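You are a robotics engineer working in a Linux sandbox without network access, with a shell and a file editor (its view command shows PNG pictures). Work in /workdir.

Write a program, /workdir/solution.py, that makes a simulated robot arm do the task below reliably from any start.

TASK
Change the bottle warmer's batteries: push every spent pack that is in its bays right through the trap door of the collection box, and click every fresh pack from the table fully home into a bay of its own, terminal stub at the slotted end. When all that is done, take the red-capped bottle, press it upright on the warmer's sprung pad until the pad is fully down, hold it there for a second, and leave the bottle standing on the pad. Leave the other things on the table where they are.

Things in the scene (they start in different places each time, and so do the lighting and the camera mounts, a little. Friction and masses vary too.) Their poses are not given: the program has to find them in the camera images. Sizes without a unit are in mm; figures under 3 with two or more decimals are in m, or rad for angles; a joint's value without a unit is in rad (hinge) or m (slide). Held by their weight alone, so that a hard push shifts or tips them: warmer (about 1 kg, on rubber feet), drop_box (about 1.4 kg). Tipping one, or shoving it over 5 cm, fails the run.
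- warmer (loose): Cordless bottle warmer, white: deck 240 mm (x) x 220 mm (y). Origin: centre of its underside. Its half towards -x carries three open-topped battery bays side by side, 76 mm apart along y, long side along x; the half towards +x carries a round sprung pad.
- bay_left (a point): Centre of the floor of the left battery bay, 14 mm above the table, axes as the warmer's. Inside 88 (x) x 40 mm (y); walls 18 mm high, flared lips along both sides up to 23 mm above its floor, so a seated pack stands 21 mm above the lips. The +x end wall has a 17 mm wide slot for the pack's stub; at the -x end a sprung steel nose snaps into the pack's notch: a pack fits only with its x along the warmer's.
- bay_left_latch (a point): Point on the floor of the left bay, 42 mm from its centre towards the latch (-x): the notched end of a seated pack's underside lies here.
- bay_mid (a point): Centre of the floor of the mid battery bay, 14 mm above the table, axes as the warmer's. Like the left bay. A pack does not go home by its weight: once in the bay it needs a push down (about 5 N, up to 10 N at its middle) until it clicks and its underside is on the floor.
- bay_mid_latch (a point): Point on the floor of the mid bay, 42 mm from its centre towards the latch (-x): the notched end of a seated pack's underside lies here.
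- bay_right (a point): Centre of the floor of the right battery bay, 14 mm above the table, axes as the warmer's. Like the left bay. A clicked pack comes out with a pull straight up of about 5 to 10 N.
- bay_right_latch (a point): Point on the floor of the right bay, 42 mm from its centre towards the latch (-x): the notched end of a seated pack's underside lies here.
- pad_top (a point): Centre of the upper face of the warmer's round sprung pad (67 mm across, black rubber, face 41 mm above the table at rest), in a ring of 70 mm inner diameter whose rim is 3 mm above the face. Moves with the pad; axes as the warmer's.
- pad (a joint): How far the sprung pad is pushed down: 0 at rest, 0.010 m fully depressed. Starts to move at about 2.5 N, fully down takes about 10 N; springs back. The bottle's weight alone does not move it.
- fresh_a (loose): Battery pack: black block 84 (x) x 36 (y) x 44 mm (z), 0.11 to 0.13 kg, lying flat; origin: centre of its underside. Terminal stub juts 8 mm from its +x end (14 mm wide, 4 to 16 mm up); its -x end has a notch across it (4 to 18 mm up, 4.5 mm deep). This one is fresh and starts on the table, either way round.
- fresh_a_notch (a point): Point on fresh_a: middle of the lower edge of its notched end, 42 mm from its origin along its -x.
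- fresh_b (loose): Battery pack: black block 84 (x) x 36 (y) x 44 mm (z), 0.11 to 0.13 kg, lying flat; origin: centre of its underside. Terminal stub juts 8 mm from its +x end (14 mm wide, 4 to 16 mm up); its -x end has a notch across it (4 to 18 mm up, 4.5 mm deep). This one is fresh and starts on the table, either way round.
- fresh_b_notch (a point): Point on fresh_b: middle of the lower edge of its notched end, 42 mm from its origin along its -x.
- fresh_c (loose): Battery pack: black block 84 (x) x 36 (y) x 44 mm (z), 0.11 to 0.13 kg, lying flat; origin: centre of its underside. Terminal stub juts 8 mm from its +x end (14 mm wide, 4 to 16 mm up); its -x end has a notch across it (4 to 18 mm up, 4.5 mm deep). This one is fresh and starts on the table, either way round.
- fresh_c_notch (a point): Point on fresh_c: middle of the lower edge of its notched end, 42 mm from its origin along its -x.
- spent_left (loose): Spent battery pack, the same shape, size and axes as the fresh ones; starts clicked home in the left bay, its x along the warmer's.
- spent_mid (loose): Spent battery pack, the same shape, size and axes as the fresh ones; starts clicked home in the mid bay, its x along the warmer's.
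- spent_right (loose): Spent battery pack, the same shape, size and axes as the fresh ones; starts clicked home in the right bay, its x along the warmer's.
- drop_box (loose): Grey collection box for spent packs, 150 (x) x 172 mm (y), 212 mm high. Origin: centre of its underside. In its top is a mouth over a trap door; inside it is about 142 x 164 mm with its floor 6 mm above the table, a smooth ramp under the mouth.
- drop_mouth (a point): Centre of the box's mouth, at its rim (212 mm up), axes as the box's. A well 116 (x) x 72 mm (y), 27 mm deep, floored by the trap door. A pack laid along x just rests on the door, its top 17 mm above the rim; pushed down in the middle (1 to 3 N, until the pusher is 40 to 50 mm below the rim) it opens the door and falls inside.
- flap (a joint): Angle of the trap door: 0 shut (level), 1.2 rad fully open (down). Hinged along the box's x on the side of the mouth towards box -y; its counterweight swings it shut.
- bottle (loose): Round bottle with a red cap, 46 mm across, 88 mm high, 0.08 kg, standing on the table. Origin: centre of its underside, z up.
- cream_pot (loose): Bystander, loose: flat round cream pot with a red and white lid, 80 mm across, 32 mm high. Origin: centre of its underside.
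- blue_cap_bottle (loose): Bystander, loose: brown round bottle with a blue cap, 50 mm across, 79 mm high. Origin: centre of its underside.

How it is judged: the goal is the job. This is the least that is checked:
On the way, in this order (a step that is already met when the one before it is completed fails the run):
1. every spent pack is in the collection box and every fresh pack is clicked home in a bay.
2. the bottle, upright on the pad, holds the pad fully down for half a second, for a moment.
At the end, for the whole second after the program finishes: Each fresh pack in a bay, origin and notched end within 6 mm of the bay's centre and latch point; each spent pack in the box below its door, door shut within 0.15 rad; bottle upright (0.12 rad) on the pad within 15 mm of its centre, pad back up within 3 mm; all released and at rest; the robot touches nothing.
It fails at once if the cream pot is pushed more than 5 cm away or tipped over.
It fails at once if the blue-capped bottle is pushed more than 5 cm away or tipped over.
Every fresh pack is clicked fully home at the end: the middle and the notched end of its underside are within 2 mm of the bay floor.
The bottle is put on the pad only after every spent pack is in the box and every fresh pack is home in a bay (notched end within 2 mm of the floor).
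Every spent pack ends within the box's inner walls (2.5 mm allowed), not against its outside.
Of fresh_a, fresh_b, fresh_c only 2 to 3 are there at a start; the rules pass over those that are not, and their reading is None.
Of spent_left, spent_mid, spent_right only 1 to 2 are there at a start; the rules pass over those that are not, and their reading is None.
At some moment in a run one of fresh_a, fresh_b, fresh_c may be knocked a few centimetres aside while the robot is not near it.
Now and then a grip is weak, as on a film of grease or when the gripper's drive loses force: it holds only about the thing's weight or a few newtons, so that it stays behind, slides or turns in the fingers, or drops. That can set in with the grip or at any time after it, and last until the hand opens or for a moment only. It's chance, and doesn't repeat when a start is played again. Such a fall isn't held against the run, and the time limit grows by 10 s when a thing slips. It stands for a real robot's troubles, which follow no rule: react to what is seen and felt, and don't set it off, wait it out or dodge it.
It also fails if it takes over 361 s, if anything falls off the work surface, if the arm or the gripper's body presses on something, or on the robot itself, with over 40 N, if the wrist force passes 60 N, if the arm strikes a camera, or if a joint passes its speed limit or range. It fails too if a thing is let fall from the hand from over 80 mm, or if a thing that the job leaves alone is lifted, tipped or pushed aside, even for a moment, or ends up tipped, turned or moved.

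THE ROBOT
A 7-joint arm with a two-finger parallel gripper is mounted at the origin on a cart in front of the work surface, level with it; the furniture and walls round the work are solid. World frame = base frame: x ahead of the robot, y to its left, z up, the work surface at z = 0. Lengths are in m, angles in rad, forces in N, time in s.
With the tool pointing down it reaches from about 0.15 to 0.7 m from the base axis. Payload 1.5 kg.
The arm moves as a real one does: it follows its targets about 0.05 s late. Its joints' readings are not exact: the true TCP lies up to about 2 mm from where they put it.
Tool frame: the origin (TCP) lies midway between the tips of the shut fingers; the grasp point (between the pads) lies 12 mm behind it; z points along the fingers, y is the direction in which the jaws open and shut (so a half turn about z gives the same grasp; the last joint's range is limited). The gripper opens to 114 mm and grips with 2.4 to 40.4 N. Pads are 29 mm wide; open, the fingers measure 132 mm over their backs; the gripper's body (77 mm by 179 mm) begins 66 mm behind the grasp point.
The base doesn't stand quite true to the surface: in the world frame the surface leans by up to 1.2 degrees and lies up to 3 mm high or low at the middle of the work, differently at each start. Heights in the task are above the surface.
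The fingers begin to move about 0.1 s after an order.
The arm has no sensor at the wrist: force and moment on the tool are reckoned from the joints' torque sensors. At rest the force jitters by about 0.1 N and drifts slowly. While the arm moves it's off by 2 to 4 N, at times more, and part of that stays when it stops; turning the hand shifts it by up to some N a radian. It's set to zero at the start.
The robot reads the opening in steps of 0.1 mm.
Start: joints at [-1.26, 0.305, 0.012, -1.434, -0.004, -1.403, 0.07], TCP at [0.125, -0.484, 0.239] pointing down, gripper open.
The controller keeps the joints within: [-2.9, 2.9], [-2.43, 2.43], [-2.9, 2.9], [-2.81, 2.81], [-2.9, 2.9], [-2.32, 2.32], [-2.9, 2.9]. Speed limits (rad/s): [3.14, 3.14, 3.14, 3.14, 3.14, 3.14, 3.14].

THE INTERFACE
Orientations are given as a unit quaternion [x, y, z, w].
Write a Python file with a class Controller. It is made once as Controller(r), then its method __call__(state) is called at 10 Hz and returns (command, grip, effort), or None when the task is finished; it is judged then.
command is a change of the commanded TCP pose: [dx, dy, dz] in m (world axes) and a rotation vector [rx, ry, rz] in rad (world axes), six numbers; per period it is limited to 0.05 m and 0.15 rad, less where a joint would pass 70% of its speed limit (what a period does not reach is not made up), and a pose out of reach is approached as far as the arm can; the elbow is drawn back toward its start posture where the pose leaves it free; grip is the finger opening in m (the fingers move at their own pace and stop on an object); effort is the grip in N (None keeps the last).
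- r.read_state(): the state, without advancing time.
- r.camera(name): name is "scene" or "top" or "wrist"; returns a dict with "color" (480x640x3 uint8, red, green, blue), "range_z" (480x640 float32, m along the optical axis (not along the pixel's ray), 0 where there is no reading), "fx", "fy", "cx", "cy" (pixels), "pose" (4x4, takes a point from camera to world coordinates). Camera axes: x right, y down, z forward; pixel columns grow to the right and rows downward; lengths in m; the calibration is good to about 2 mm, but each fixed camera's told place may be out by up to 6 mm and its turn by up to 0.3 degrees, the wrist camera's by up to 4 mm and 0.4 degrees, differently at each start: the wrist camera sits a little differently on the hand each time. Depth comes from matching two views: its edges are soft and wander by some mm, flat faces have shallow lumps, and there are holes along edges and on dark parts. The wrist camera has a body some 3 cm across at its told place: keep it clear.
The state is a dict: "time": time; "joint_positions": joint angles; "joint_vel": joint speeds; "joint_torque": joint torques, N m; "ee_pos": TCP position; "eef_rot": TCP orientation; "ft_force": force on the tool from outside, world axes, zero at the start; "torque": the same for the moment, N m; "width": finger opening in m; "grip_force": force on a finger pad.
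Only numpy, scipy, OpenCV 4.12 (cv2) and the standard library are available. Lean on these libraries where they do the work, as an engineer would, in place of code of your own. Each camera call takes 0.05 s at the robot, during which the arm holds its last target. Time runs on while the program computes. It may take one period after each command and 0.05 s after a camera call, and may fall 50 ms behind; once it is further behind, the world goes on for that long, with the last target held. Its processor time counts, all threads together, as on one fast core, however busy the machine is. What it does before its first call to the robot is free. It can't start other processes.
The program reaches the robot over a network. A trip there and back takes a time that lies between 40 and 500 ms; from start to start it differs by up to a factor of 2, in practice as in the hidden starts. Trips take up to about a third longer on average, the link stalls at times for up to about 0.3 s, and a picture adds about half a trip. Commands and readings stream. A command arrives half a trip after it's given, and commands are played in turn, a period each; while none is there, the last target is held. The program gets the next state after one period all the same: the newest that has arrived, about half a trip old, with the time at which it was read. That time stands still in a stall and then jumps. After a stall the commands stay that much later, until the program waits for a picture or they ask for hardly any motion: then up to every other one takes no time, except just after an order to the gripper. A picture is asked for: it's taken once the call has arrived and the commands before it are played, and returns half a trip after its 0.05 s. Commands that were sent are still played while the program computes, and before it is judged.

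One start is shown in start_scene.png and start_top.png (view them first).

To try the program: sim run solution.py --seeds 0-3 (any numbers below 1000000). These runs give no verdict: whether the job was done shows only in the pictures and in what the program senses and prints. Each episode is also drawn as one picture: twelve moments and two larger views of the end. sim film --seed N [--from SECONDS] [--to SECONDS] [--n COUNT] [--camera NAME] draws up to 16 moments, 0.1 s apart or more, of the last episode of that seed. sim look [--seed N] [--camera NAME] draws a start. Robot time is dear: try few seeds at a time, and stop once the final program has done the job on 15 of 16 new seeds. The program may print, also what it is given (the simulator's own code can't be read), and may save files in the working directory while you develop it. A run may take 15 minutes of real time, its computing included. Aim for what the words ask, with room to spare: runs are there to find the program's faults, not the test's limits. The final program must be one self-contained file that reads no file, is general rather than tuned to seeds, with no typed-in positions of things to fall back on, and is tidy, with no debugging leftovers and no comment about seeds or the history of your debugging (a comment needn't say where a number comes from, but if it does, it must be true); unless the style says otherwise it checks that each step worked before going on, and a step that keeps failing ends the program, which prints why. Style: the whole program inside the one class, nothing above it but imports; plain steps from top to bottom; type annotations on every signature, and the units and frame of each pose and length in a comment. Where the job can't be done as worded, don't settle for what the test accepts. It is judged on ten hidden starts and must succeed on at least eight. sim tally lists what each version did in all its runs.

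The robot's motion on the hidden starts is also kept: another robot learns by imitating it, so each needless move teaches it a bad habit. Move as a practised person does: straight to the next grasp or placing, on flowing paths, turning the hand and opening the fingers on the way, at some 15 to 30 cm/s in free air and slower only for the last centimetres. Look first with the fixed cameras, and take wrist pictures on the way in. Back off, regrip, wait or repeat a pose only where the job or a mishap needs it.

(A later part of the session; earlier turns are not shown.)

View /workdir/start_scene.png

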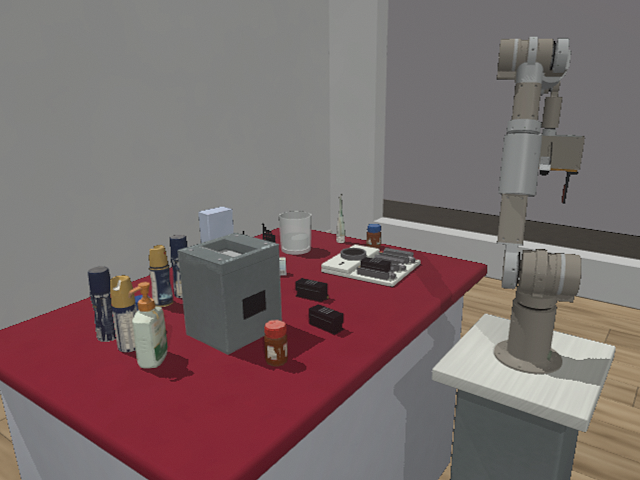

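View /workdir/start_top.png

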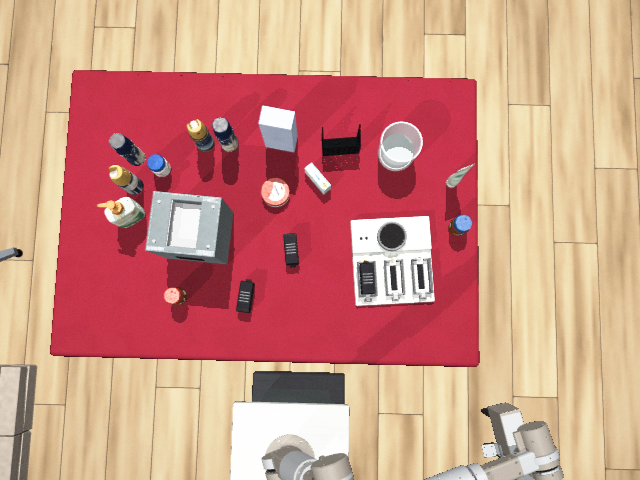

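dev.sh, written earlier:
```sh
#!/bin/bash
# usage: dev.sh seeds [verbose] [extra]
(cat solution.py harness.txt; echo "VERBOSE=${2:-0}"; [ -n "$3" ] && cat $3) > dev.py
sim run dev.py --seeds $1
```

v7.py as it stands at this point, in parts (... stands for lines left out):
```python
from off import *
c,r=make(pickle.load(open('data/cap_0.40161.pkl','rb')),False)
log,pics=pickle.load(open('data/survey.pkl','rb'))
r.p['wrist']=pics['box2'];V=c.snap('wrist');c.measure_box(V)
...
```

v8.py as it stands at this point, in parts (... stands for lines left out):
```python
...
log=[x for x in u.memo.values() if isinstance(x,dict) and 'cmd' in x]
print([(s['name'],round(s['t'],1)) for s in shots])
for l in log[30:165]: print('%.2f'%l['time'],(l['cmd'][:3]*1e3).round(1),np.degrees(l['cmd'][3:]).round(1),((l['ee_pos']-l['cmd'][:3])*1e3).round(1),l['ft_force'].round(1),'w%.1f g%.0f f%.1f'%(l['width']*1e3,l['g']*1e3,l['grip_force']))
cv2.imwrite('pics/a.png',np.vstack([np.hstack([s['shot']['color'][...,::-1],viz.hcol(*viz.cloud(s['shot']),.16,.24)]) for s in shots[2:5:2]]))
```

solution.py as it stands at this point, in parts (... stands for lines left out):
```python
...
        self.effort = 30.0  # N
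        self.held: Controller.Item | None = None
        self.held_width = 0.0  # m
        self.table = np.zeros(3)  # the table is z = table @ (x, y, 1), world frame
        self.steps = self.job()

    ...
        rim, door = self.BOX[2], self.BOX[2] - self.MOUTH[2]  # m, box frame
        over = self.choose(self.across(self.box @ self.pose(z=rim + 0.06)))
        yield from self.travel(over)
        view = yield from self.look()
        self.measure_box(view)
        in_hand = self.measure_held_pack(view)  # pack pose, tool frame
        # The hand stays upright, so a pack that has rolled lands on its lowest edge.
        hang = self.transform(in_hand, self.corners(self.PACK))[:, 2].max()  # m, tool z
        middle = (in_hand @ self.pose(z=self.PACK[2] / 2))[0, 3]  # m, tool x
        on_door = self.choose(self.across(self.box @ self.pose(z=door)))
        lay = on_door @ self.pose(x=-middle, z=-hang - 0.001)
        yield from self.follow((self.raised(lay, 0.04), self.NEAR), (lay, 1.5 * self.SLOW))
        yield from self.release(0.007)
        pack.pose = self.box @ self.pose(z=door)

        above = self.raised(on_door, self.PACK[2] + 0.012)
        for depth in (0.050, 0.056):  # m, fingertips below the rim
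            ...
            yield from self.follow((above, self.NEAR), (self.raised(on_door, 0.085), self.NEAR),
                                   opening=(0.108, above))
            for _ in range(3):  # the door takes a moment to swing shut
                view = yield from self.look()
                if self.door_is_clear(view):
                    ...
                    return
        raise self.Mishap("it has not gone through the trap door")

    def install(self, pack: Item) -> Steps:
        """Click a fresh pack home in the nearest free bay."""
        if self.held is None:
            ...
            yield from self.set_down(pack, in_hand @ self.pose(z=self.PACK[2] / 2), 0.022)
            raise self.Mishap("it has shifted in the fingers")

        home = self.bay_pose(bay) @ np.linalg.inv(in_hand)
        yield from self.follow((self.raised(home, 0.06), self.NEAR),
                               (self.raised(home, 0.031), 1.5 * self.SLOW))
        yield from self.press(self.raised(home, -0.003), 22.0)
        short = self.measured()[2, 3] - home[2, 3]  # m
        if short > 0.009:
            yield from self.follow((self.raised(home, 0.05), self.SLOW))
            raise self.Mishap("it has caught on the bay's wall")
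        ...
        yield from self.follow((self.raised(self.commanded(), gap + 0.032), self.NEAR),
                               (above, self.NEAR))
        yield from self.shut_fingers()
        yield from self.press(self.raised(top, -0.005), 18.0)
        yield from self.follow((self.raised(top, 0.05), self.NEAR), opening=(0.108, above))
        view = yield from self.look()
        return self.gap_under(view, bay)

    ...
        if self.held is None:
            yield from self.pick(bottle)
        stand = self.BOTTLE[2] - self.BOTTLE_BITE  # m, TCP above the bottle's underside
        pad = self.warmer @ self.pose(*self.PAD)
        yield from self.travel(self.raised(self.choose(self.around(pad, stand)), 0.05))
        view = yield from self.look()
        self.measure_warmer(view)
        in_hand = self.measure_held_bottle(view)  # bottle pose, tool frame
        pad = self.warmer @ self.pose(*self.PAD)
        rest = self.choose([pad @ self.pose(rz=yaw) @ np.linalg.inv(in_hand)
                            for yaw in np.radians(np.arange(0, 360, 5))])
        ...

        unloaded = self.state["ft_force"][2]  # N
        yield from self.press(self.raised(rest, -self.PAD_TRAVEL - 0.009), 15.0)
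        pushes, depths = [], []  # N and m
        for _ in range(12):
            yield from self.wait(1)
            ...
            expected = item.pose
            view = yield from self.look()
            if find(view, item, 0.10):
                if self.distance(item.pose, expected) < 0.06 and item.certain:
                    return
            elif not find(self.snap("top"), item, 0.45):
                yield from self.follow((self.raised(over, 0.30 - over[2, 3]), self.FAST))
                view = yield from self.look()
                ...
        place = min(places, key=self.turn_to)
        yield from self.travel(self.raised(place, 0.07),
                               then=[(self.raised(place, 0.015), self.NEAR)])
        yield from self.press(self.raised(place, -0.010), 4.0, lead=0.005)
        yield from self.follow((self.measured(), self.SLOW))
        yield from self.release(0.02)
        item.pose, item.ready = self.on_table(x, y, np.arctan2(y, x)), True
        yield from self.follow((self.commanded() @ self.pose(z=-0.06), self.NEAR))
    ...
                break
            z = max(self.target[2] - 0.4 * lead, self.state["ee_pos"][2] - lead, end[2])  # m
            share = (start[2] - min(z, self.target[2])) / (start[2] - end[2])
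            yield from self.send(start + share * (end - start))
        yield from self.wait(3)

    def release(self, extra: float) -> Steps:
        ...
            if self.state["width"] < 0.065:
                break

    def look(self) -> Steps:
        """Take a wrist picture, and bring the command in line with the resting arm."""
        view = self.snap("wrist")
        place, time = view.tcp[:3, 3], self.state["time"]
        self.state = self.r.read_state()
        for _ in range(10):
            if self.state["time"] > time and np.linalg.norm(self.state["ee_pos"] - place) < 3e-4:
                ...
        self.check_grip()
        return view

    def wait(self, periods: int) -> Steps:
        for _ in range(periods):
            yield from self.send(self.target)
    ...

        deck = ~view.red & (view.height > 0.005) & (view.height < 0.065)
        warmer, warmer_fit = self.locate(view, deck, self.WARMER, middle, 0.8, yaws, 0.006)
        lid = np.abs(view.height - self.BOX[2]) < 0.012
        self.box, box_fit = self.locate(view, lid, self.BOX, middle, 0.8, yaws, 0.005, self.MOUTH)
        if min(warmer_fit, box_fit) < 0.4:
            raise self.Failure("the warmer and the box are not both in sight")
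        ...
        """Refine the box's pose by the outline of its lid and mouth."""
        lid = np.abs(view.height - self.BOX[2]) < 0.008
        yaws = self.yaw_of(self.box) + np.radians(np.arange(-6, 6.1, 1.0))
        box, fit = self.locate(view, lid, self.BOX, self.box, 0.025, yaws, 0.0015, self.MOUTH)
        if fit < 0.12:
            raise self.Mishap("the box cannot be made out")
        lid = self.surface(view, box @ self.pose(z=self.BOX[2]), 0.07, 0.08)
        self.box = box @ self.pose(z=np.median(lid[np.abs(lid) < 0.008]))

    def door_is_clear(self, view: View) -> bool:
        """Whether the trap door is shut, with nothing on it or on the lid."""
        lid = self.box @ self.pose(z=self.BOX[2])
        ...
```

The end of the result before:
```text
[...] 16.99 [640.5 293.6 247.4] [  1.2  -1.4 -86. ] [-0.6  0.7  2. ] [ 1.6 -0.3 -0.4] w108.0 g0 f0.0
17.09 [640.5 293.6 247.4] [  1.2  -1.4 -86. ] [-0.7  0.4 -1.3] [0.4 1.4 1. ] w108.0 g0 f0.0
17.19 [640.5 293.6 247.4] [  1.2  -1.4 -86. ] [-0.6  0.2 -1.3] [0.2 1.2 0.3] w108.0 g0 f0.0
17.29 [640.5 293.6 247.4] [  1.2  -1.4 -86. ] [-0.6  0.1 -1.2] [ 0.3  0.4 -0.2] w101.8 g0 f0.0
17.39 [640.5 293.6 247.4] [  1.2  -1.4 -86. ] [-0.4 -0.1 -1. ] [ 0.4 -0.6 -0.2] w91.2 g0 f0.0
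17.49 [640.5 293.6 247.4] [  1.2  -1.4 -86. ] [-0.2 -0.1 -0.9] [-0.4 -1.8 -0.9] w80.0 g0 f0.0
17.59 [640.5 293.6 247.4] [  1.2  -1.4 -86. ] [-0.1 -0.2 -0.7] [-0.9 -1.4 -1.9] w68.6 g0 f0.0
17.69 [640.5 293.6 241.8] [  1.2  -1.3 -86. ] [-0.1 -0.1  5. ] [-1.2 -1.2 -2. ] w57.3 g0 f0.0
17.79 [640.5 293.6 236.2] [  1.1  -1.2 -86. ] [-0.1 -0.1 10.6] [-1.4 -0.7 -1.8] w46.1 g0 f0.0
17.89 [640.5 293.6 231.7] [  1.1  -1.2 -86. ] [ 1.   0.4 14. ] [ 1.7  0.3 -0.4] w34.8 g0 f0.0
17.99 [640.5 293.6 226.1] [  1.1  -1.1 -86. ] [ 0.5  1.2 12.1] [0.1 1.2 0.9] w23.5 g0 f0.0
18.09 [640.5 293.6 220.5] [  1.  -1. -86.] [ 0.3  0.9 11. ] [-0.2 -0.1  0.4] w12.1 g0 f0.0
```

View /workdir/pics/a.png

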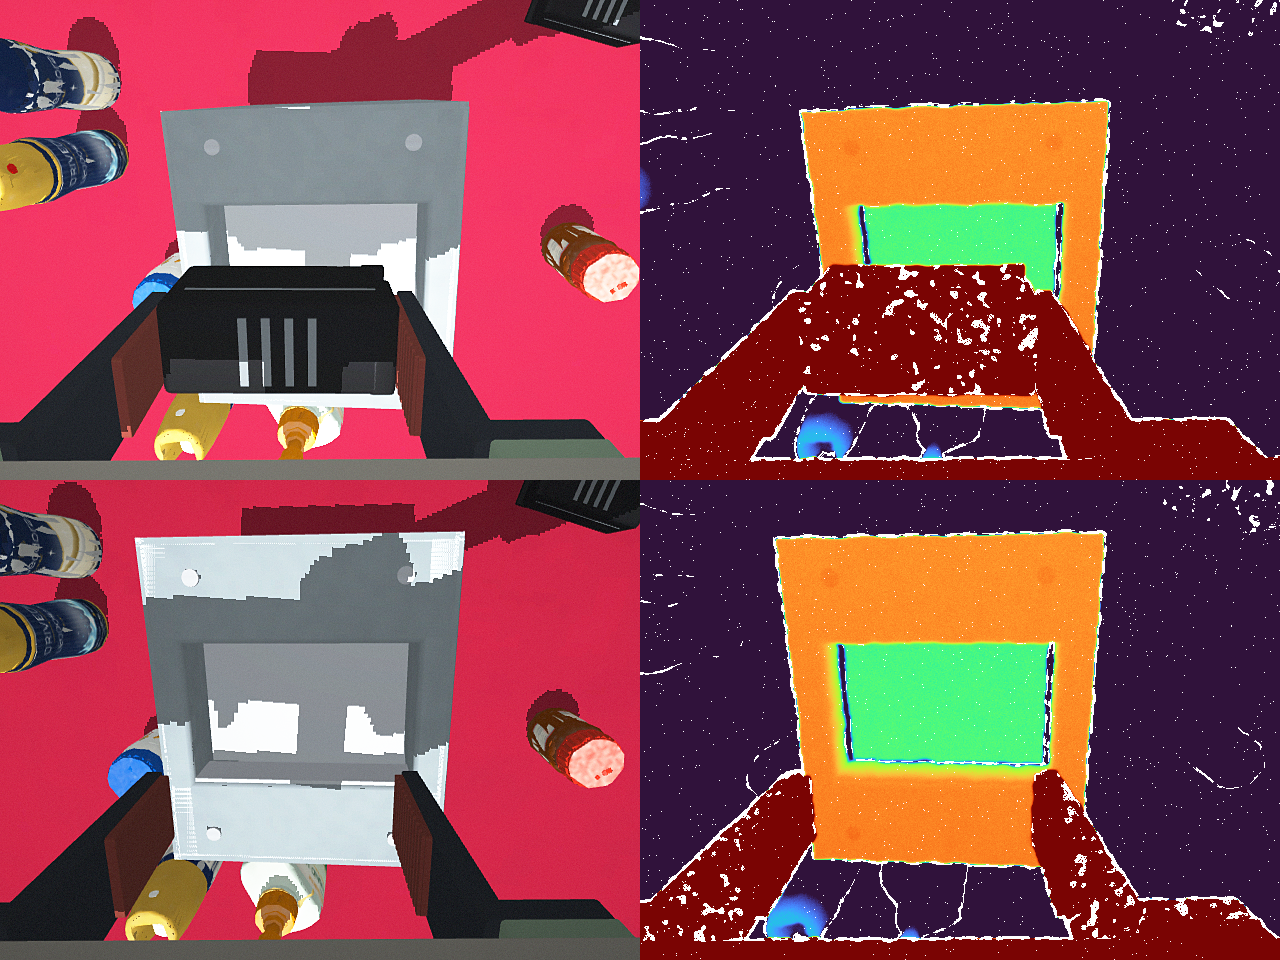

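```bash
cd /workdir; cat >> v8.py <<'E'
print('-----')
c,r=make(pickle.load(open('data/cap_0.40161.pkl','rb')),False)
r.p['wrist']=shots[4]['shot'];V=c.snap('wrist');c.box=shots[4]['box'];print(f(c.box))
d=c.surface(V,c.box@c.pose(z=.185),.042,.022);print(np.percentile(d,[5,50,85,95]))
im=V.shot['color'][...,::-1].copy();im[c.over(V.points,c.box@c.pose(z=.185),(.084,.044))]=(0,255,0)
c.measure_box(V);print(f(c.box))
cv2.imwrite('pics/a.png',im)
E
python3 v8.py | sed -n '/-----/,$p'
```

View /workdir/pics/a.png

```text
-----
mount err [-2.59  1.09 -1.01]
survey 0.23247228100000017 [ 562.6  -258.83    6.74] rpy[  0.58   0.19 -10.  ] [2] 2
[640.85 295.57   6.37] rpy[ 0.62 -0.14  4.  ]
[-0.    0.    0.02  0.03]
[641.35 276.58   6.25] rpy[ 0.62 -0.15  5.  ]
```

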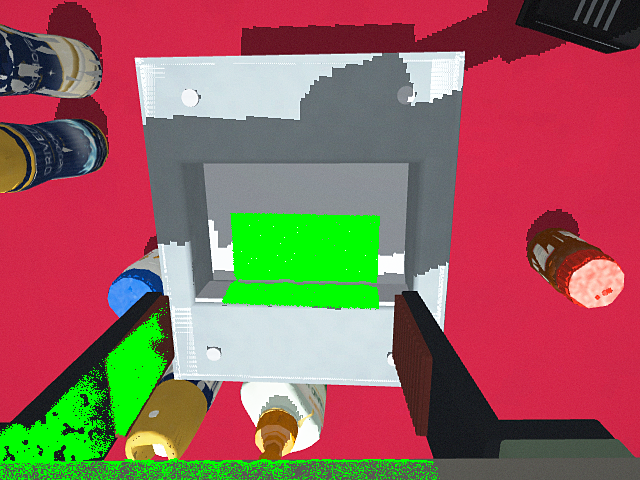

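```bash
cd /workdir; rm data/run_0.4016.pkl; python3 - <<'E'
import re
s=open('solution.py').read()
def rep(a,b,n=1):
    global s
    assert s.count(a)>=1,a
    if n==1: assert s.count(a)==1,a
    s=s.replace(a,b)
old=s[s.index("        pack.pose = self.box @ self.pose(z=door)\n"):s.index("    def install(")]
rep(old,'''        for depth in (0.048, 0.056):  # m, fingertips below the rim
            yield from self.push_through_door(depth)
            for _ in range(3):  # the door takes a moment to swing shut
                view = self.snap("wrist")
                self.measure_box(view)
                if self.door_is_clear(view):
                    self.spent = [other for other in self.spent if other is not pack]
                    return
        raise self.Mishap("it has not gone through the trap door")

    def push_through_door(self, depth: float) -> Steps:
        """Push with shut fingers until their tips are `depth` m below the rim.

        As the door tips, the pack's top swings away from the hinge. The fingers go
        with it, or they would drag the box along.
        """
        def tips(y: float, z: float) -> np.ndarray:  # m from the mouth's centre, box axes
            return self.choose(self.across(self.box @ self.pose(y=y, z=self.BOX[2] + z)))

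        above = tips(-0.010, 0.028)
        yield from self.follow((self.raised(self.commanded(), 0.02), self.NEAR), (above, self.NEAR))
        yield from self.shut_fingers()
        yield from self.press(tips(0.016, -0.004), 12.0, lead=0.014)
        yield from self.press(tips(0.016, -depth), 12.0, lead=0.016)
        clear = tips(0.014, 0.012)
        yield from self.follow((clear, self.NEAR), (tips(0.0, 0.058), self.NEAR),
                               opening=(0.108, clear))

''')
rep("        yield from self.release(0.007)\n","        yield from self.release(0.007)\n        pack.pose = self.box @ self.pose(z=door)\n")
# look -> snap + settle
old=s[s.index("    def look(self)"):s.index("    def wait(self")]
rep(old,'''    def settle(self, tolerance: float) -> Steps:
        """Let the arm come within `tolerance` m of its command. If it comes to rest
        further off, the command's running sum is wrong and is set to where the arm is."""
        self.state = self.r.read_state()
        places = {}  # m, by the time of the reading
        for _ in range(15):
            places[self.state["time"]] = self.state["ee_pos"]
            if np.linalg.norm(self.state["ee_pos"] - self.target[:3]) < tolerance:
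                return
            if len(places) >= 3 and np.ptp(list(places.values())[-3:], axis=0).max() < 0.0003:
                break
            yield from self.wait(1)
        self.target = self.to_coords(self.measured())

''')
rep("view = yield from self.look()",'view = self.snap("wrist")',0)
rep('''        # The hand stays upright, so''','''        yield from self.settle(0.003)
        # The hand stays upright, so''')
rep('''        home = self.bay_pose(bay) @ np.linalg.inv(in_hand)
''','''        yield from self.settle(0.0006)
        home = self.bay_pose(bay) @ np.linalg.inv(in_hand)
''')
rep('''        yield from self.press(self.raised(home, -0.003), 22.0)
''','''        yield from self.press(self.raised(home, -0.003), 22.0)
        yield from self.wait(3)
''')
rep('''        yield from self.press(self.raised(top, -0.005), 18.0)
''','''        yield from self.press(self.raised(top, -0.005), 18.0)
        yield from self.wait(2)
''')
rep('''        view = self.snap("wrist")
        return self.gap_under(view, bay)''','''        return self.gap_under(self.snap("wrist"), bay)''')
rep('''        pushes, depths = [], []''','''        yield from self.wait(2)
        pushes, depths = [], []''')
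rep('''        yield from self.press(self.raised(place, -0.010), 4.0, lead=0.005)
''','''        yield from self.press(self.raised(place, -0.010), 4.0, lead=0.005)
        yield from self.wait(3)
''')
rep('''            yield from self.send(start + share * (end - start))
        yield from self.wait(3)
''','''            yield from self.send(start + share * (end - start))
''')
rep('''                view = self.snap("wrist")
                self.measure_warmer(view)
''','''                self.measure_warmer(self.snap("wrist"))
                yield from self.settle(0.0006)
''')
rep('''                if self.distance(item.pose, expected) < 0.06 and item.certain:
''','''                if self.distance(item.pose, expected) < 0.06 and item.certain:
                    yield from self.settle(0.002)
''')
rep('''        pad = self.warmer @ self.pose(*self.PAD)
        rest =''','''        yield from self.settle(0.002)
        pad = self.warmer @ self.pose(*self.PAD)
        rest =''')
rep('''        self.table = np.zeros(3)''','''        self.table = np.zeros(3)''')
rep('''        lid = np.abs(view.height - self.BOX[2]) < 0.012
''','''        # The box stands with its x away from the robot.
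        lid = np.abs(view.height - self.BOX[2]) < 0.012
''')
rep("self.box, 0.025, yaws","self.box, 0.03, yaws")
open('solution.py','w').write(s)
h=open('harness.txt').read()
h=h[:h.index("    def look(s)")]+'''    def settle(s,tol):
        t=s.target.copy(); t0=s.state['time']; yield from super().settle(tol); d=(s.target-t)[:3]*1e3
        s.note('settle',len([l for l in s.log if l['time']>t0]),d.round(1))
'''+h[h.index("    def door_is_clear"):]
h=h.replace("F=np.array([l['ft_force'] for l in s.log[n:]]);","if len(s.log)==n: return\n        F=np.array([l['ft_force'] for l in s.log[n:]]);")
open('harness.txt','w').write(h)
E
./dev.sh 0 1
```

```text
seed 0: ran (59.25 s, 1.37 s of it while the program computed)
  peaks (forces smoothed over 0.04 s; joint_speed as a share of its limit): {'wrist_N': 23.66, 'joint_speed': 0.55}
  printed:
    0.0 mount [-2.6  1.1 -1.1] spent [2] fresh 2 W [ 565.3 -257.4    6.6] [  0.6   0.2 -10. ] B [648.4 292.9  12.7] [0.7 0.1 2. ]
    3.1 edges [ 561.4 -256.7    1. ] [  0.7   0.  -10.9] 90
    3.8 settle 3 [-3.6 -1.5  0.3]
    6.7 s, spent pack: it has slipped from the fingers.
    7.6 pack True 0.1 [ 498.7 -320.4   14.2] [  0.8   0.1 -10. ] False True True 0.76
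    7.9 settle 0 [0. 0. 0.]
    13.5 box [640.9 294.4   6.3] [ 0.6 -0.1  4. ] 0.42
    13.5 inhand [ 1.3  0.  22.6] [179.9   0.  -90. ] exp [ 0.2  0.  22.3] [-179.9    0.   -90. ]
    13.9 settle 0 [0. 0. 0.]
    17.4 press short 6.3 Fz [-1, -1, -2, 0, -1, 0, 2, 1] Fxy [1.3 2.3] lat [ 3.  -9.4]
    18.1 press short 7.5 Fz [2, 2, 1, 1, 0, -1, 3] Fxy [1.8 4.7] lat [-0.6  1.1]
    19.4 box [640.9 289.9   6.3] [ 0.6 -0.1  4. ] 0.59
    19.4 door True 10654 [-0.9 -0.5  0.2  0.8  1.2]
    21.5 edges [445.9 131.1   4.8] [  0.6   0.  -12.8] 25
    21.5 pack True 0.1 [445.9 131.1   4.8] [ -0.6  -0.  167.2] True True True 0.75
    21.9 settle 0 [0. 0. 0.]
    27.6 edges [ 555.8 -253.6    0.3] [  0.5   0.7 -12.5] 100
    27.6 inhand [ 0.3  0.  22.5] [-179.8    0.    90. ] exp [ 0.4  0.  22.1] [-180.    0.   90.]
    28.2 settle 1 [0. 0. 0.]
    30.6 press short 3.4 Fz [-2, -1, -2, -1, -1, -1, -1, 2, 0, 0, 0, -5, -2] Fxy [4.8 8.3] lat [0.6 0.2]
    31.7 gap 0.19
    33.9 edges [448.1   8.4   3.7] [ 0.6  0.6 -3.3] 27
    33.9 pack True 0.1 [448.1   8.4   3.7] [ 0.6  0.6 -3.3] True True True 0.77
    34.2 settle 0 [0. 0. 0.]
    38.0 edges [ 554.  -252.7    0.2] [  0.6   0.6 -12.1] 83
    38.0 inhand [ 0.6  0.  22.2] [-180.    0.   90.] exp [-0.2  0.  21.6] [-180.    0.   90.]
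    38.9 settle 6 [ 0.8 -0.  -0.4]
    41.2 press short 3.9 Fz [-2, -2, -1, -2, 0, -1, 0, 2, 1, 0, -1, -3] Fxy [4.9 7.9] lat [-0.5  0.3]
    42.1 gap 0.16
    45.7 bottle True 0.1 [417.2 332.3   7.4] [0.5 0.5 0. ] True True 0.73
    46.0 settle 0 [0. 0. 0.]
    51.6 edges [ 554.7 -253.     1.3] [  0.6   0.7 -12.5] 40
    51.6 inhand [ 1.6  0.  54.4] [179.7   0.   90. ] exp [ 0.7  0.  53.7] [-179.9    0.    90. ]
    52.3 settle 2 [0. 0. 0.]
    54.1 press short 8.6 Fz [0, 0, 0, 1, 3, 3, 4, 7, 8, 12] Fxy [4.7 7.8] lat [-0.4  0.3]
    57.6 bottle True 0.05 [ 617.9 -268.1   41.9] [0.7 0.5 0. ] True True 0.63
    Done.
    key 0.4016
seed 0 drawn, picture: /workdir/pics/film_6_0.png
1 run
```

View /workdir/pics/film_6_0.png

```bash
cd /workdir; cat > lg.py <<'E'
import pickle,sys,numpy as np
np.set_printoptions(suppress=True,linewidth=200)
log=pickle.load(open('data/run_%s.pkl'%sys.argv[1],'rb'))['log'];a=list(map(float,sys.argv[2:]))
for l in log:
  if any(a[i]<=l['time']<=a[i+1] for i in range(0,len(a),2)): print('%.2f'%l['time'],(l['ee_pos']*1e3).round(1),((l['cmd'][:3]-l['ee_pos'])*1e3).round(1),np.degrees(l['cmd'][3:]).round(0),l['ft_force'].round(1),'w%.1f g%.0f f%.1f'%(l['width']*1e3,l['g']*1e3,l['grip_force']))
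E
python3 lg.py 0.4016 5 7.7 9 11.3 16.4 18.6 28 32 52.8 56.5; sim film --seed 0 --from 5.4 --to 11.4 --n 16 --camera scene
```

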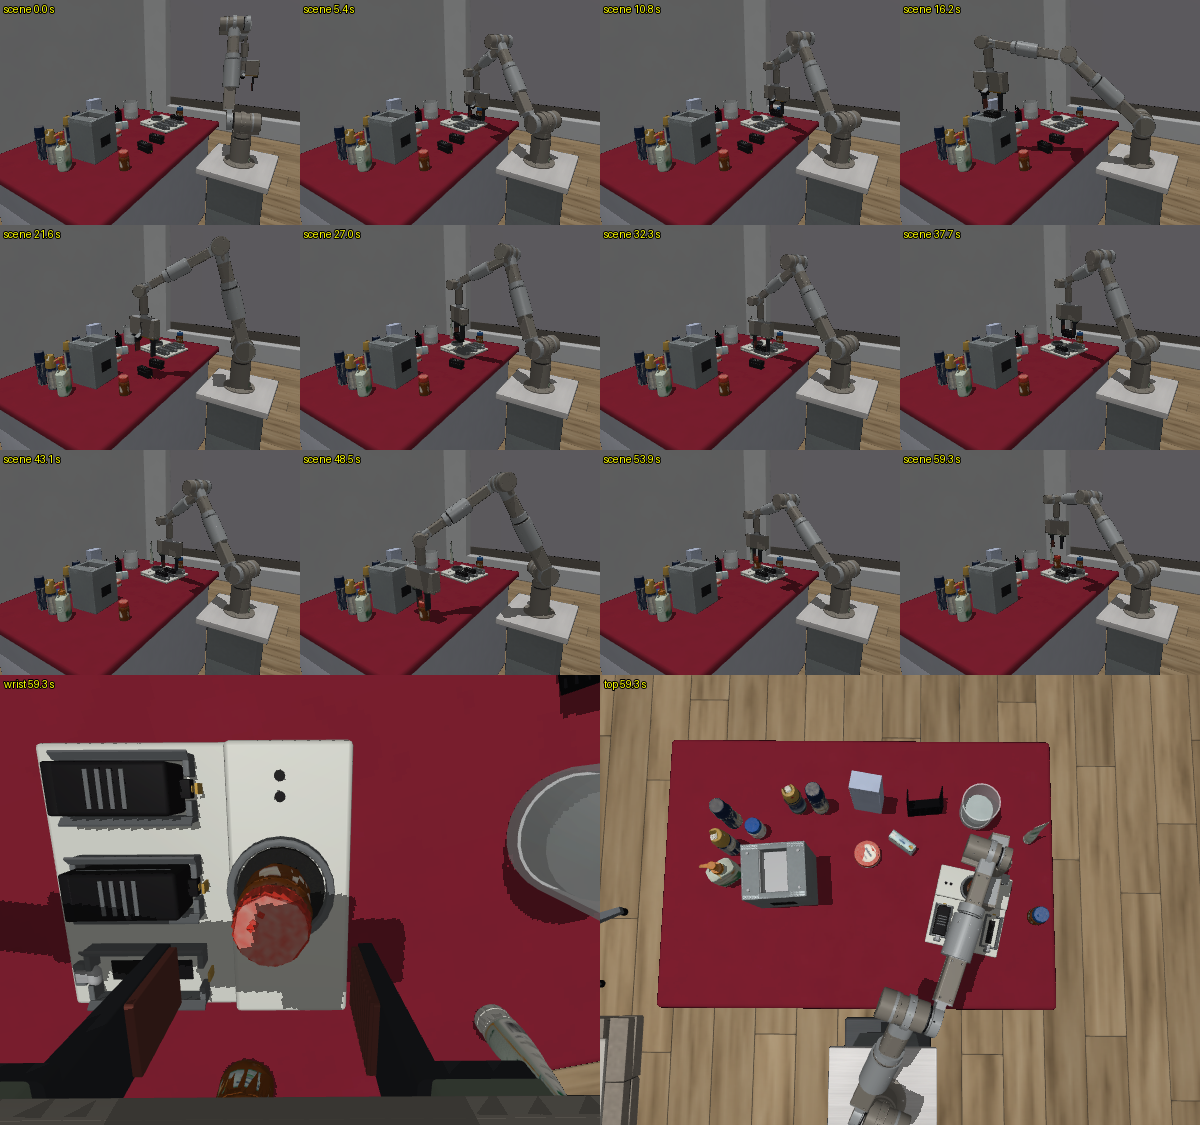

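```text
5.00 [ 499.8 -322.5   42.4] [-0.  -0.3 -6.4] [   1.   -0. -101.] [ 0.1 -0.4 -1.2] w108.0 g108 f0.0
5.10 [ 499.6 -322.3   38. ] [ 0.2 -0.5 -2. ] [   1.   -0. -101.] [ 0.1 -0.3 -0.2] w108.0 g108 f0.0
5.20 [ 499.7 -322.4   36.4] [ 0.1 -0.4 -0.4] [   1.   -0. -101.] [-0.5 -1.3  0.6] w108.0 g0 f0.0
5.30 [ 499.9 -322.5   36.2] [-0.1 -0.3 -0.2] [   1.   -0. -101.] [ 0.3 -1.   0.4] w108.0 g0 f0.0
5.40 [ 499.9 -322.5   36.2] [-0.1 -0.3 -0.2] [   1.   -0. -101.] [ 0.2 -0.8  0.3] w108.0 g0 f0.0
5.50 [ 499.9 -322.5   36.2] [-0.1 -0.3 -0.2] [   1.   -0. -101.] [ 0.3 -1.1  0.2] w101.8 g0 f0.0
5.60 [ 499.8 -322.4   36. ] [ 0.  -0.4 -0. ] [   1.   -0. -101.] [-0.  -0.6  0.2] w91.2 g0 f0.0
5.70 [ 499.7 -322.3   35.9] [ 0.1 -0.4  0.1] [   1.   -0. -101.] [ 0.6 -1.   0.2] w83.9 g0 f30.0
5.80 [ 499.7 -322.3   35.9] [ 0.1 -0.4  0.1] [   1.   -0. -101.] [ 0.7 -0.9  0.6] w83.9 g0 f30.0
5.90 [ 499.6 -322.3   35.9] [ 0.2 -0.5  0.6] [   1.   -0. -101.] [ 1.3 -1.3  0.9] w83.9 g0 f7.1
6.00 [ 499.7 -322.3   35.7] [ 0.1 -0.5  2.5] [   1.   -0. -101.] [ 1.6 -1.   0.3] w84.0 g0 f3.4
6.10 [ 499.7 -322.3   35.7] [ 0.1 -0.5  6.3] [   1.   -0. -101.] [ 1.4 -0.6 -0.1] w84.0 g0 f3.4
6.20 [ 499.7 -322.3   35.7] [ 0.1 -0.5 12.4] [   1.   -0. -101.] [ 1.6 -0.8 -0.1] w84.0 g0 f3.4
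6.30 [ 498.7 -321.5   36.3] [ 1.2 -1.2 19.9] [   1.   -0. -101.] [ 0.9  0.8 -0.8] w83.9 g0 f3.4
6.40 [ 498.5 -321.3   40. ] [ 1.5 -0.5 25.8] [   1.   -0. -101.] [ 1.1 -0.6 -1.2] w83.9 g0 f3.4
6.50 [ 498.5 -321.6   48.2] [ 2.6  4.1 28. ] [   1.   -0. -101.] [-0.1 -1.1 -1.4] w83.9 g0 f3.4
6.60 [ 498.7 -321.6   58.6] [ 4.9 14.5 28.2] [   1.   -0. -101.] [ 1.1 -1.4 -0.8] w81.3 g0 f0.0
6.70 [ 500.2 -321.    69.9] [ 3.3 13.8 16.9] [   1.   -0. -101.] [ 2.4  0.2 -1.7] w58.6 g108 f0.0
6.80 [ 499.6 -317.5   81.1] [3.2 9.9 6.9] [   1.   -0. -101.] [-0.7 -1.  -1.9] w36.1 g108 f0.0
6.90 [ 503.2 -306.5   88.6] [-3.1 -2.3  3.6] [   1.   -0. -101.] [ 0.5 -1.7  3.1] w13.5 g108 f0.0
7.00 [ 505.4 -305.1   88.5] [-10.4  -6.   11.3] [   1.   -0. -101.] [ 0.4 -0.3 -1.4] w17.7 g108 f0.0
7.10 [ 502.1 -306.2   89.8] [-13.   -7.6  19.1] [   1.   -0. -101.] [ 0.3  0.8 -0.6] w28.5 g108 f0.0
7.20 [ 501.4 -307.7   95.6] [-17.3  -8.3  21. ] [   1.   -0. -101.] [ 2.5  1.2 -1.5] w39.7 g108 f0.0
7.30 [ 494.7 -310.1  104.3] [-13.3  -7.2  16.4] [   1.   -0. -101.] [ 1.6 -1.9 -1.7] w51.0 g108 f0.0
7.40 [ 487.6 -314.3  113.3] [-7.  -3.3  8.6] [   1.   -0. -101.] [ 1.3 -1.  -0.7] w62.2 g108 f0.0
7.50 [ 481.6 -317.   119.5] [-1.1 -0.7  2.5] [   1.   -0. -101.] [1.4 1.4 0.4] w73.5 g108 f0.0
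7.60 [ 479.  -319.6  122. ] [ 1.5  1.9 -0.1] [   1.   -0. -101.] [ 2.1 -0.4 -1.3] w84.9 g108 f0.0
9.03 [ 499.6 -319.4   43.1] [-0.9 -1.3 -6.9] [   1.   -0. -100.] [-0.4 -1.3 -1.4] w108.0 g108 f0.0
9.12 [ 499.1 -319.7   38.4] [-0.4 -1.  -2.2] [   1.   -0. -100.] [ 0.7  0.1 -0.1] w108.0 g108 f0.0
9.22 [ 499.2 -320.2   36.6] [-0.4 -0.5 -0.4] [   1.   -0. -100.] [ 0.4 -0.5  0.9] w108.0 g0 f0.0
9.32 [ 499.1 -320.5   36.4] [-0.4 -0.3 -0.2] [   1.   -0. -100.] [ 1.  -0.   1.2] w108.0 g0 f0.0
9.43 [ 499.  -320.6   36.4] [-0.3 -0.1 -0.2] [   1.   -0. -100.] [ 0.9 -0.2  0.4] w108.0 g0 f0.0
9.53 [ 498.9 -320.7   36.4] [-0.2 -0.1 -0.2] [   1.   -0. -100.] [ 1.5 -0.4 -0. ] w101.8 g0 f0.0
9.62 [ 498.9 -320.6   36.4] [-0.2 -0.1 -0.2] [   1.   -0. -100.] [ 1.2 -0.6  0.1] w91.2 g0 f0.0
9.72 [ 498.7 -320.6   36.4] [-0.  -0.2 -0.3] [   1.   -0. -100.] [ 1.3 -1.4 -0.2] w83.9 g0 f29.9
9.82 [ 498.7 -320.5   36.4] [-0.  -0.2 -0.2] [   1.   -0. -100.] [ 1.4 -1.5  0.5] w83.9 g0 f29.9
9.93 [ 498.7 -320.5   36.4] [-0.  -0.2  0.2] [   1.   -0. -100.] [ 1.3 -1.5  1.1] w83.9 g0 f29.9
10.03 [ 498.7 -320.5   36.4] [-0.  -0.2  2. ] [   1.   -0. -100.] [ 1.1 -1.6  1.2] w83.9 g0 f29.9
10.12 [ 498.7 -320.5   36.4] [-0.  -0.2  5.8] [   1.   -0. -100.] [ 1.3 -1.4  1.4] w83.9 g0 f29.9
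10.22 [ 498.7 -320.5   36.4] [-0.  -0.2 11.8] [   1.   -0. -100.] [ 1.4 -2.   0.9] w83.9 g0 f29.9
10.32 [ 498.6 -320.3   36.4] [ 0.1 -0.4 19.8] [   1.   -0. -100.] [ 1.6 -1.4  0.6] w83.9 g0 f29.9
10.43 [ 498.3 -319.4   38.7] [ 0.7 -0.4 27.2] [   1.   -0. -100.] [ 3.3 -0.9 -7.6] w83.9 g0 f29.9
10.53 [ 495.5 -317.6   45.5] [ 4.5  2.  30.8] [   1.   -0. -100.] [-1.3 -0.7 -3. ] w83.9 g0 f29.9
10.62 [ 496.  -318.5   58. ] [ 6.5 13.2 28.8] [   1.   -0. -100.] [ 0.8 -0.6 -1.7] w83.9 g0 f29.9
10.72 [ 499.  -320.2   70.1] [ 7.7 31.8 26.6] [  1.  -0. -99.] [ 1.8 -0.3 -1.6] w83.9 g0 f29.9
10.82 [ 497.5 -316.3   81.4] [14.6 49.9 24.7] [  1.  -0. -99.] [-0.1 -1.7 -1.5] w83.9 g0 f29.9
10.93 [ 501.5 -302.4   92.6] [16.5 60.1 22.6] [  1.  -0. -98.] [-1.2 -2.4 -3.1] w83.9 g0 f29.9
11.03 [ 511.8 -279.8  103.4] [12.2 62.  20.9] [  1.  -0. -98.] [ 0.9 -0.8 -1.9] w83.9 g0 f29.9
11.12 [ 519.  -253.8  112.9] [11.1 60.6 20.4] [  1.  -0. -97.] [ 0.9 -0.7 -1.3] w83.9 g0 f29.9
11.22 [ 524.  -227.2  121.9] [12.1 58.5 20.5] [  1.  -0. -97.] [ 0.6 -0.3 -1.7] w83.9 g0 f29.9
16.46 [640.6 283.7 245.4] [ 0.5 -1.9  0.8] [  1.  -1. -86.] [ 1.1  0.8 -0.8] w74.2 g0 f0.0
16.56 [641.1 282.6 245.9] [-0.2  3.8 -5.3] [  1.  -1. -86.] [ 1.3  0.4 -0.9] w62.9 g0 f0.0
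16.66 [641.1 282.6 246.1] [ -0.5   8.5 -11.1] [  1.  -0. -86.] [ 0.1  1.4 -1.2] w51.6 g0 f0.0
16.76 [642.  282.8 246.2] [ -1.6  10.7 -14. ] [  1.  -0. -86.] [-0.2  0.8 -2.2] w40.3 g0 f0.0
16.86 [643.3 285.1 244.8] [ -3.    9.4 -14. ] [  1.  -0. -86.] [ 0.6 -0.7  0.3] w29.0 g0 f0.0
16.96 [641.5 292.  239.1] [ -1.5   7.2 -13.9] [  1.  -0. -86.] [-0.9 -1.3 -0.6] w17.7 g0 f0.0
17.06 [639.1 297.6 235.1] [  0.6   5.  -14. ] [  1.  -0. -86.] [0.2 2.3 0.3] w6.4 g0 f0.2
17.16 [640.3 298.6 232. ] [ -0.7   6.5 -14. ] [  1.  -0. -86.] [-0.4  0.2  2.3] w0.8 g0 f1.4
17.26 [641.1 305.3 225.5] [ -1.7   2.8 -11. ] [  1.  -0. -86.] [0.8 1.9 0.6] w0.4 g0 f1.5
17.36 [639.9 308.9 220.8] [ -0.5  -0.7 -12.7] [  1.  -0. -86.] [0.  2.6 2.1] w0.4 g0 f1.9
17.46 [639.5 311.1 217.3] [ -0.1  -2.9 -15.6] [  1.  -0. -86.] [-0.8  1.9  2.3] w0.4 g0 f2.2
17.56 [639.2 312.7 211.9] [  0.2  -4.4 -16. ] [  1.  -0. -86.] [-0.7  4.7  1. ] w0.4 g0 f2.4
17.66 [638.8 309.4 203. ] [  0.6  -1.1 -13.5] [  1.  -0. -86.] [-1.8  1.8  1.4] w0.4 g0 f1.4
17.76 [637.9 304.8 195. ] [  1.5   3.7 -11.9] [  1.  -0. -86.] [-0.5  0.6 -0.1] w0.4 g0 f0.0
17.86 [640.6 304.9 188.1] [ -1.1   3.6 -11.4] [  1.  -0. -86.] [ 0.   0.2 -1.2] w0.4 g0 f0.0
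17.96 [641.2 305.4 183.4] [ -1.7   3.2 -12.9] [  1.  -0. -86.] [ 0.2 -0.7  2.8] w0.4 g0 f0.7
18.06 [640.7 306.6 178. ] [-1.2  1.9 -7.2] [  1.  -0. -86.] [0.1 1.2 1.8] w0.4 g0 f0.7
18.16 [639.8 308.9 172.5] [-0.3 -0.5  2.1] [  1.  -0. -86.] [ 0.   1.2 -0. ] w0.4 g0 f0.6
18.26 [639.5 308.8 169.1] [-0.  -0.8 14.7] [  1.  -0. -86.] [-1.  -0.3  0. ] w0.4 g0 f0.5
18.36 [638.8 308.8 170.3] [ 0.7 -1.4 25.1] [  1.  -0. -86.] [-0.3 -0.2  0.3] w0.4 g0 f0.5
18.46 [638.  308.1 175.7] [ 1.5 -1.1 31.3] [  1.  -0. -86.] [1.3 0.7 0. ] w0.4 g0 f0.5
18.56 [639.2 306.7 187.9] [ 0.3 -0.3 30.8] [  1.  -1. -86.] [-1.  -0.1 -0.3] w0.4 g0 f0.6
28.06 [ 527.4 -174.5  138.3] [ 1.   0.6 -0.2] [ 1. -0. 79.] [-3.9 -6.4 -1.7] w83.9 g0 f30.0
28.16 [ 528.  -173.8  138.2] [ 0.4 -0.1 -0.4] [ 1. -0. 79.] [-3.8 -6.  -1.7] w83.9 g0 f30.0
28.26 [ 528.3 -173.6  138.1] [-0.2  0.1 -4.3] [ 1. -0. 79.] [-4.3 -6.3 -2.2] w83.9 g0 f30.0
28.36 [ 528.4 -173.6  138. ] [ -0.9   1.1 -13.6] [ 1.  0. 79.] [-3.7 -6.6 -1.6] w83.9 g0 f30.0
28.46 [ 529.1 -173.7  136.7] [ -2.4   2.5 -24. ] [ 1.  0. 78.] [-3.4 -6.1 -2.9] w83.9 g0 f30.0
28.56 [ 531.3 -173.9  131.9] [ -5.3   3.7 -30.3] [ 1.  0. 78.] [-2.7 -6.5 -0.7] w83.9 g0 f30.0
28.66 [ 530.6 -172.   120.6] [ -4.9   2.3 -27.9] [ 1.  1. 78.] [-3.8 -5.6 -0.9] w83.9 g0 f30.0
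28.76 [ 527.4 -168.4  108. ] [ -1.7  -1.2 -23. ] [ 1.  1. 77.] [-3.5 -5.6 -0.1] w83.9 g0 f30.0
28.86 [ 527.2 -167.5   97.3] [ -1.5  -2.1 -19.6] [ 1.  1. 77.] [-4.5 -7.2 -1.2] w83.9 g0 f30.0
28.96 [ 527.  -168.5   89. ] [ -1.4  -1.1 -17.2] [ 1.  1. 77.] [-4.6 -6.6 -1.4] w83.9 g0 f30.0
29.06 [ 526.7 -169.    81.6] [ -1.1  -0.6 -12.3] [ 1.  1. 77.] [-4.  -6.  -1.8] w83.9 g0 f30.0
29.16 [ 526.3 -169.2   74.8] [-0.7 -0.5 -5.8] [ 1.  1. 77.] [-4.1 -7.2 -0.9] w83.9 g0 f30.0
29.26 [ 526.2 -169.2   70.2] [-0.6 -0.4 -4.4] [ 1.  1. 77.] [-3.  -6.3 -2. ] w83.9 g0 f30.0
29.36 [ 526.2 -169.3   69. ] [-0.6 -0.3 -6.3] [ 1.  1. 77.] [-3.3 -6.4 -1.1] w83.9 g0 f30.0
29.46 [ 525.9 -169.4   67.9] [-0.2 -0.3 -8. ] [ 1.  1. 77.] [-3.3 -6.6 -1.9] w83.9 g0 f30.0
29.56 [ 526.3 -169.4   64.6] [-0.6 -0.2 -7.9] [ 1.  1. 77.] [-4.8 -5.6 -1.1] w83.9 g0 f30.0
29.66 [ 526.2 -169.3   61.5] [-0.5 -0.3 -7.9] [ 1.  1. 77.] [-2.9 -6.8 -1.5] w83.9 g0 f30.0
29.76 [ 526.1 -169.4   58.5] [-0.5 -0.3 -8. ] [ 1.  1. 77.] [-4.1 -5.5 -0.7] w83.9 g0 f30.0
29.86 [ 526.  -169.3   55.2] [-0.3 -0.3 -7.9] [ 1.  1. 77.] [-3.9 -6.2 -0.8] w83.9 g0 f30.0
29.96 [ 527.4 -169.8   52.9] [-1.7  0.2 -8. ] [ 1.  1. 77.] [-3.  -6.2  1.6] w83.9 g0 f30.0
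30.06 [ 528.5 -169.9   50.3] [-2.9  0.2 -8. ] [ 1.  1. 77.] [-1.1 -8.3 -0.1] w83.9 g0 f30.0
30.15 [ 528.  -169.5   47. ] [-2.3 -0.2 -8. ] [ 1.  1. 77.] [-0.1 -6.1 -0.3] w83.9 g0 f30.0
30.15 [ 528.  -169.5   47. ] [-2.3 -0.2 -8. ] [ 1.  1. 77.] [-0.1 -6.1 -0.3] w83.9 g0 f30.0
30.36 [ 526.  -169.    41.5] [-0.3 -0.7 -5.7] [ 1.  1. 77.] [ 0.1 -6.9 -4.9] w83.9 g0 f30.0
30.46 [ 525.  -169.1   41. ] [ 0.7 -0.5 -6. ] [ 1.  1. 77.] [-0.6 -7.3 -1.7] w83.9 g0 f30.0
30.56 [ 522.8 -168.9   38.5] [ 2.9 -0.8 -3.4] [ 1.  1. 77.] [-3.9 -6.5 -0. ] w83.9 g0 f30.0
30.66 [ 523.6 -169.3   38.3] [ 2.  -0.3 -3.2] [ 1.  1. 77.] [-4.3 -5.9  3.9] w83.9 g0 f30.0
30.76 [ 523.7 -169.4   38.1] [ 2.  -0.3 -3. ] [ 1.  1. 77.] [-6.5 -4.7 11.8] w83.9 g0 f30.0
30.86 [ 523.8 -169.5   38.1] [ 1.9 -0.2 -2.6] [ 1.  1. 77.] [-5.8 -4.9 12. ] w83.9 g0 f30.0
30.96 [ 523.8 -169.5   38.1] [ 1.9 -0.2 -0.4] [ 1.  1. 77.] [-5.9 -5.3 11.4] w83.9 g0 f30.0
31.06 [ 523.8 -169.5   38. ] [ 1.9 -0.2  0. ] [ 1.  1. 77.] [-5.3 -5.6 11.8] w83.9 g0 f30.0
31.16 [ 523.8 -169.4   38. ] [ 1.9 -0.2  0. ] [ 1.  1. 77.] [-5.2 -5.6 11.4] w83.9 g102 f30.0
31.26 [ 523.8 -169.4   38.1] [ 1.9 -0.2 -0. ] [ 1.  1. 77.] [-4.1 -6.   8.2] w83.9 g102 f30.0
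31.36 [ 523.8 -169.4   38.1] [ 1.9 -0.2 -0.1] [ 1.  1. 77.] [-3.5 -6.4  5.1] w83.9 g102 f30.0
31.46 [ 523.8 -169.4   38.2] [ 1.9 -0.2 -0.1] [ 1.  1. 77.] [-3.8 -6.4  4.4] w83.9 g102 f30.0
31.56 [ 523.9 -169.    37.1] [ 1.8 -0.7  1. ] [ 1.  1. 77.] [-4.4 -6.5 -0.3] w87.7 g102 f0.0
31.66 [ 524.3 -168.7   36.6] [ 1.3 -0.9  1.5] [ 1.  1. 77.] [-4.  -6.8  0.4] w97.8 g102 f0.0
52.81 [ 619.1 -270.2  125.6] [  0.4  -0.3 -22.5] [ 1.  0. 78.] [-3.  -7.2 -1.2] w44.2 g0 f30.0
52.91 [ 618.9 -270.7  115. ] [  0.7   0.2 -14.9] [ 1.  0. 78.] [-3.4 -6.8 -1.8] w44.2 g0 f30.0
53.01 [ 619.  -270.2  107.1] [ 0.5 -0.2 -7.2] [ 1.  0. 78.] [-4.3 -5.6 -1.4] w44.2 g0 f30.0
53.11 [ 619.1 -269.9  101.7] [ 0.5 -0.6 -5. ] [ 1.  0. 78.] [-4.4 -6.   0.3] w44.2 g0 f30.0
53.21 [ 619.  -269.9  100.2] [ 0.5 -0.5 -6.7] [ 1.  0. 78.] [-2.9 -6.7 -0.2] w44.2 g0 f30.0
53.31 [ 619.4 -270.3   99.2] [ 0.2 -0.1 -8. ] [ 1.  0. 78.] [-3.1 -5.9 -0.4] w44.2 g0 f30.0
53.41 [ 619.1 -270.1   95.9] [ 0.4 -0.3 -7.9] [ 1.  0. 78.] [-4.7 -6.4  1. ] w44.2 g0 f30.0
53.51 [ 619.1 -269.9   94.2] [ 0.4 -0.5 -8. ] [ 1.  0. 78.] [-2.8 -5.9  3.5] w44.2 g0 f30.0
53.61 [ 619.1 -269.9   92.2] [ 0.4 -0.5 -8. ] [ 1.  0. 78.] [-4.  -5.1  3. ] w44.2 g0 f30.0
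53.71 [ 619.1 -269.8   89.7] [ 0.4 -0.6 -8. ] [ 1.  0. 78.] [-4.  -7.8  3.8] w44.2 g0 f30.0
53.81 [ 619.1 -269.8   88.1] [ 0.4 -0.6 -8. ] [ 1.  0. 78.] [-4.6 -6.1  6.6] w44.2 g0 f30.0
53.91 [ 619.1 -269.8   86.5] [ 0.4 -0.6 -8. ] [ 1.  0. 78.] [-3.8 -6.4  8. ] w44.2 g0 f30.0
54.01 [ 619.1 -269.8   85.6] [ 0.4 -0.6 -8. ] [ 1.  0. 78.] [-4.2 -5.2 12. ] w44.2 g0 f30.0
54.11 [ 619.1 -269.9   85.5] [ 0.4 -0.5 -7.9] [ 1.  0. 78.] [-4.7 -4.4 16.4] w44.2 g0 f30.0
54.21 [ 619.2 -269.9   85.4] [ 0.4 -0.5 -7.8] [ 1.  0. 78.] [-5.6 -4.  19.5] w44.2 g0 f30.0
54.31 [ 619.2 -269.9   85.4] [ 0.4 -0.5 -7.8] [ 1.  0. 78.] [-6.3 -3.7 21. ] w44.2 g0 f30.0
54.41 [ 619.2 -270.    85.4] [ 0.4 -0.5 -7.8] [ 1.  0. 78.] [-6.3 -3.3 21.6] w44.2 g0 f30.0
54.51 [ 619.2 -270.    85.4] [ 0.3 -0.4 -7.8] [ 1.  0. 78.] [-6.4 -3.2 22.1] w44.2 g0 f30.0
54.61 [ 619.2 -270.    85.3] [ 0.3 -0.4 -7.7] [ 1.  0. 78.] [-6.6 -3.  22.4] w44.2 g0 f30.0
54.71 [ 619.2 -270.    85.3] [ 0.3 -0.4 -7.7] [ 1.  0. 78.] [-6.7 -2.9 22.9] w44.2 g0 f30.0
54.81 [ 619.2 -270.    85.3] [ 0.3 -0.4 -7.7] [ 1.  0. 78.] [-6.9 -2.8 23.5] w44.2 g0 f30.0
54.91 [ 619.2 -270.    85.3] [ 0.3 -0.4 -7.7] [ 1.  0. 78.] [-7.2 -2.4 23.7] w44.2 g0 f30.0
55.01 [ 619.2 -270.    85.3] [ 0.3 -0.4 -7.7] [ 1.  0. 78.] [-7.5 -2.5 23.5] w44.2 g0 f30.0
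55.11 [ 619.2 -270.    85.3] [ 0.3 -0.4 -7.7] [ 1.  0. 78.] [-7.4 -2.5 23.4] w44.2 g0 f30.0
55.21 [ 619.2 -270.    85.3] [ 0.3 -0.4 -7.7] [ 1.  0. 78.] [-7.3 -2.5 23.4] w44.2 g0 f30.0
55.31 [ 619.2 -270.    85.3] [ 0.3 -0.4 -7.7] [ 1.  0. 78.] [-7.3 -2.4 23.4] w44.2 g0 f30.0
55.41 [ 619.2 -270.    85.3] [ 0.3 -0.4 -7.7] [ 1.  0. 78.] [-7.3 -2.4 23.4] w44.2 g0 f30.0
55.51 [ 619.2 -270.    85.3] [ 0.3 -0.4 -7.2] [ 1.  0. 78.] [-7.3 -2.5 23.4] w44.2 g0 f30.0
55.61 [ 619.2 -270.    85.3] [ 0.3 -0.4 -3.5] [ 1.  0. 78.] [-7.2 -2.4 23.3] w44.2 g0 f30.0
55.71 [ 619.2 -270.    85.3] [ 0.3 -0.4  1.1] [ 1.  0. 78.] [-7.4 -2.8 22.8] w44.2 g0 f30.0
55.81 [ 619.2 -269.9   85.4] [ 0.3 -0.5  5.7] [ 1.  0. 78.] [-6.4 -3.7 18.2] w44.2 g0 f30.0
55.91 [ 619.2 -269.8   85.6] [ 0.4 -0.6  9.1] [ 1.  0. 78.] [-4.  -4.8 10.5] w44.2 g0 f30.0
56.01 [ 619.2 -269.8   86.6] [ 0.3 -0.6  8.7] [ 1.  0. 78.] [-3.4 -5.5  7.5] w44.2 g0 f30.0
56.11 [ 619.2 -269.8   89.1] [ 0.3 -0.6  6.2] [ 1.  0. 78.] [-3.3 -6.8  3.7] w44.2 g74 f30.0
56.21 [ 619.2 -269.9   90.6] [ 0.3 -0.6  4.7] [ 1.  0. 78.] [-3.8 -7.1  2.4] w44.2 g74 f30.0
56.31 [ 619.2 -269.8   90.6] [ 0.3 -0.6  4.7] [ 1.  0. 78.] [-3.2 -6.9  2.7] w44.2 g74 f30.0
56.41 [ 616.6 -269.    89.9] [ 2.9 -1.4  5.4] [ 1.  0. 78.] [-3.2 -5.1 -1.4] w50.4 g74 f0.0
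picture: /workdir/pics/part_1_0.png
```

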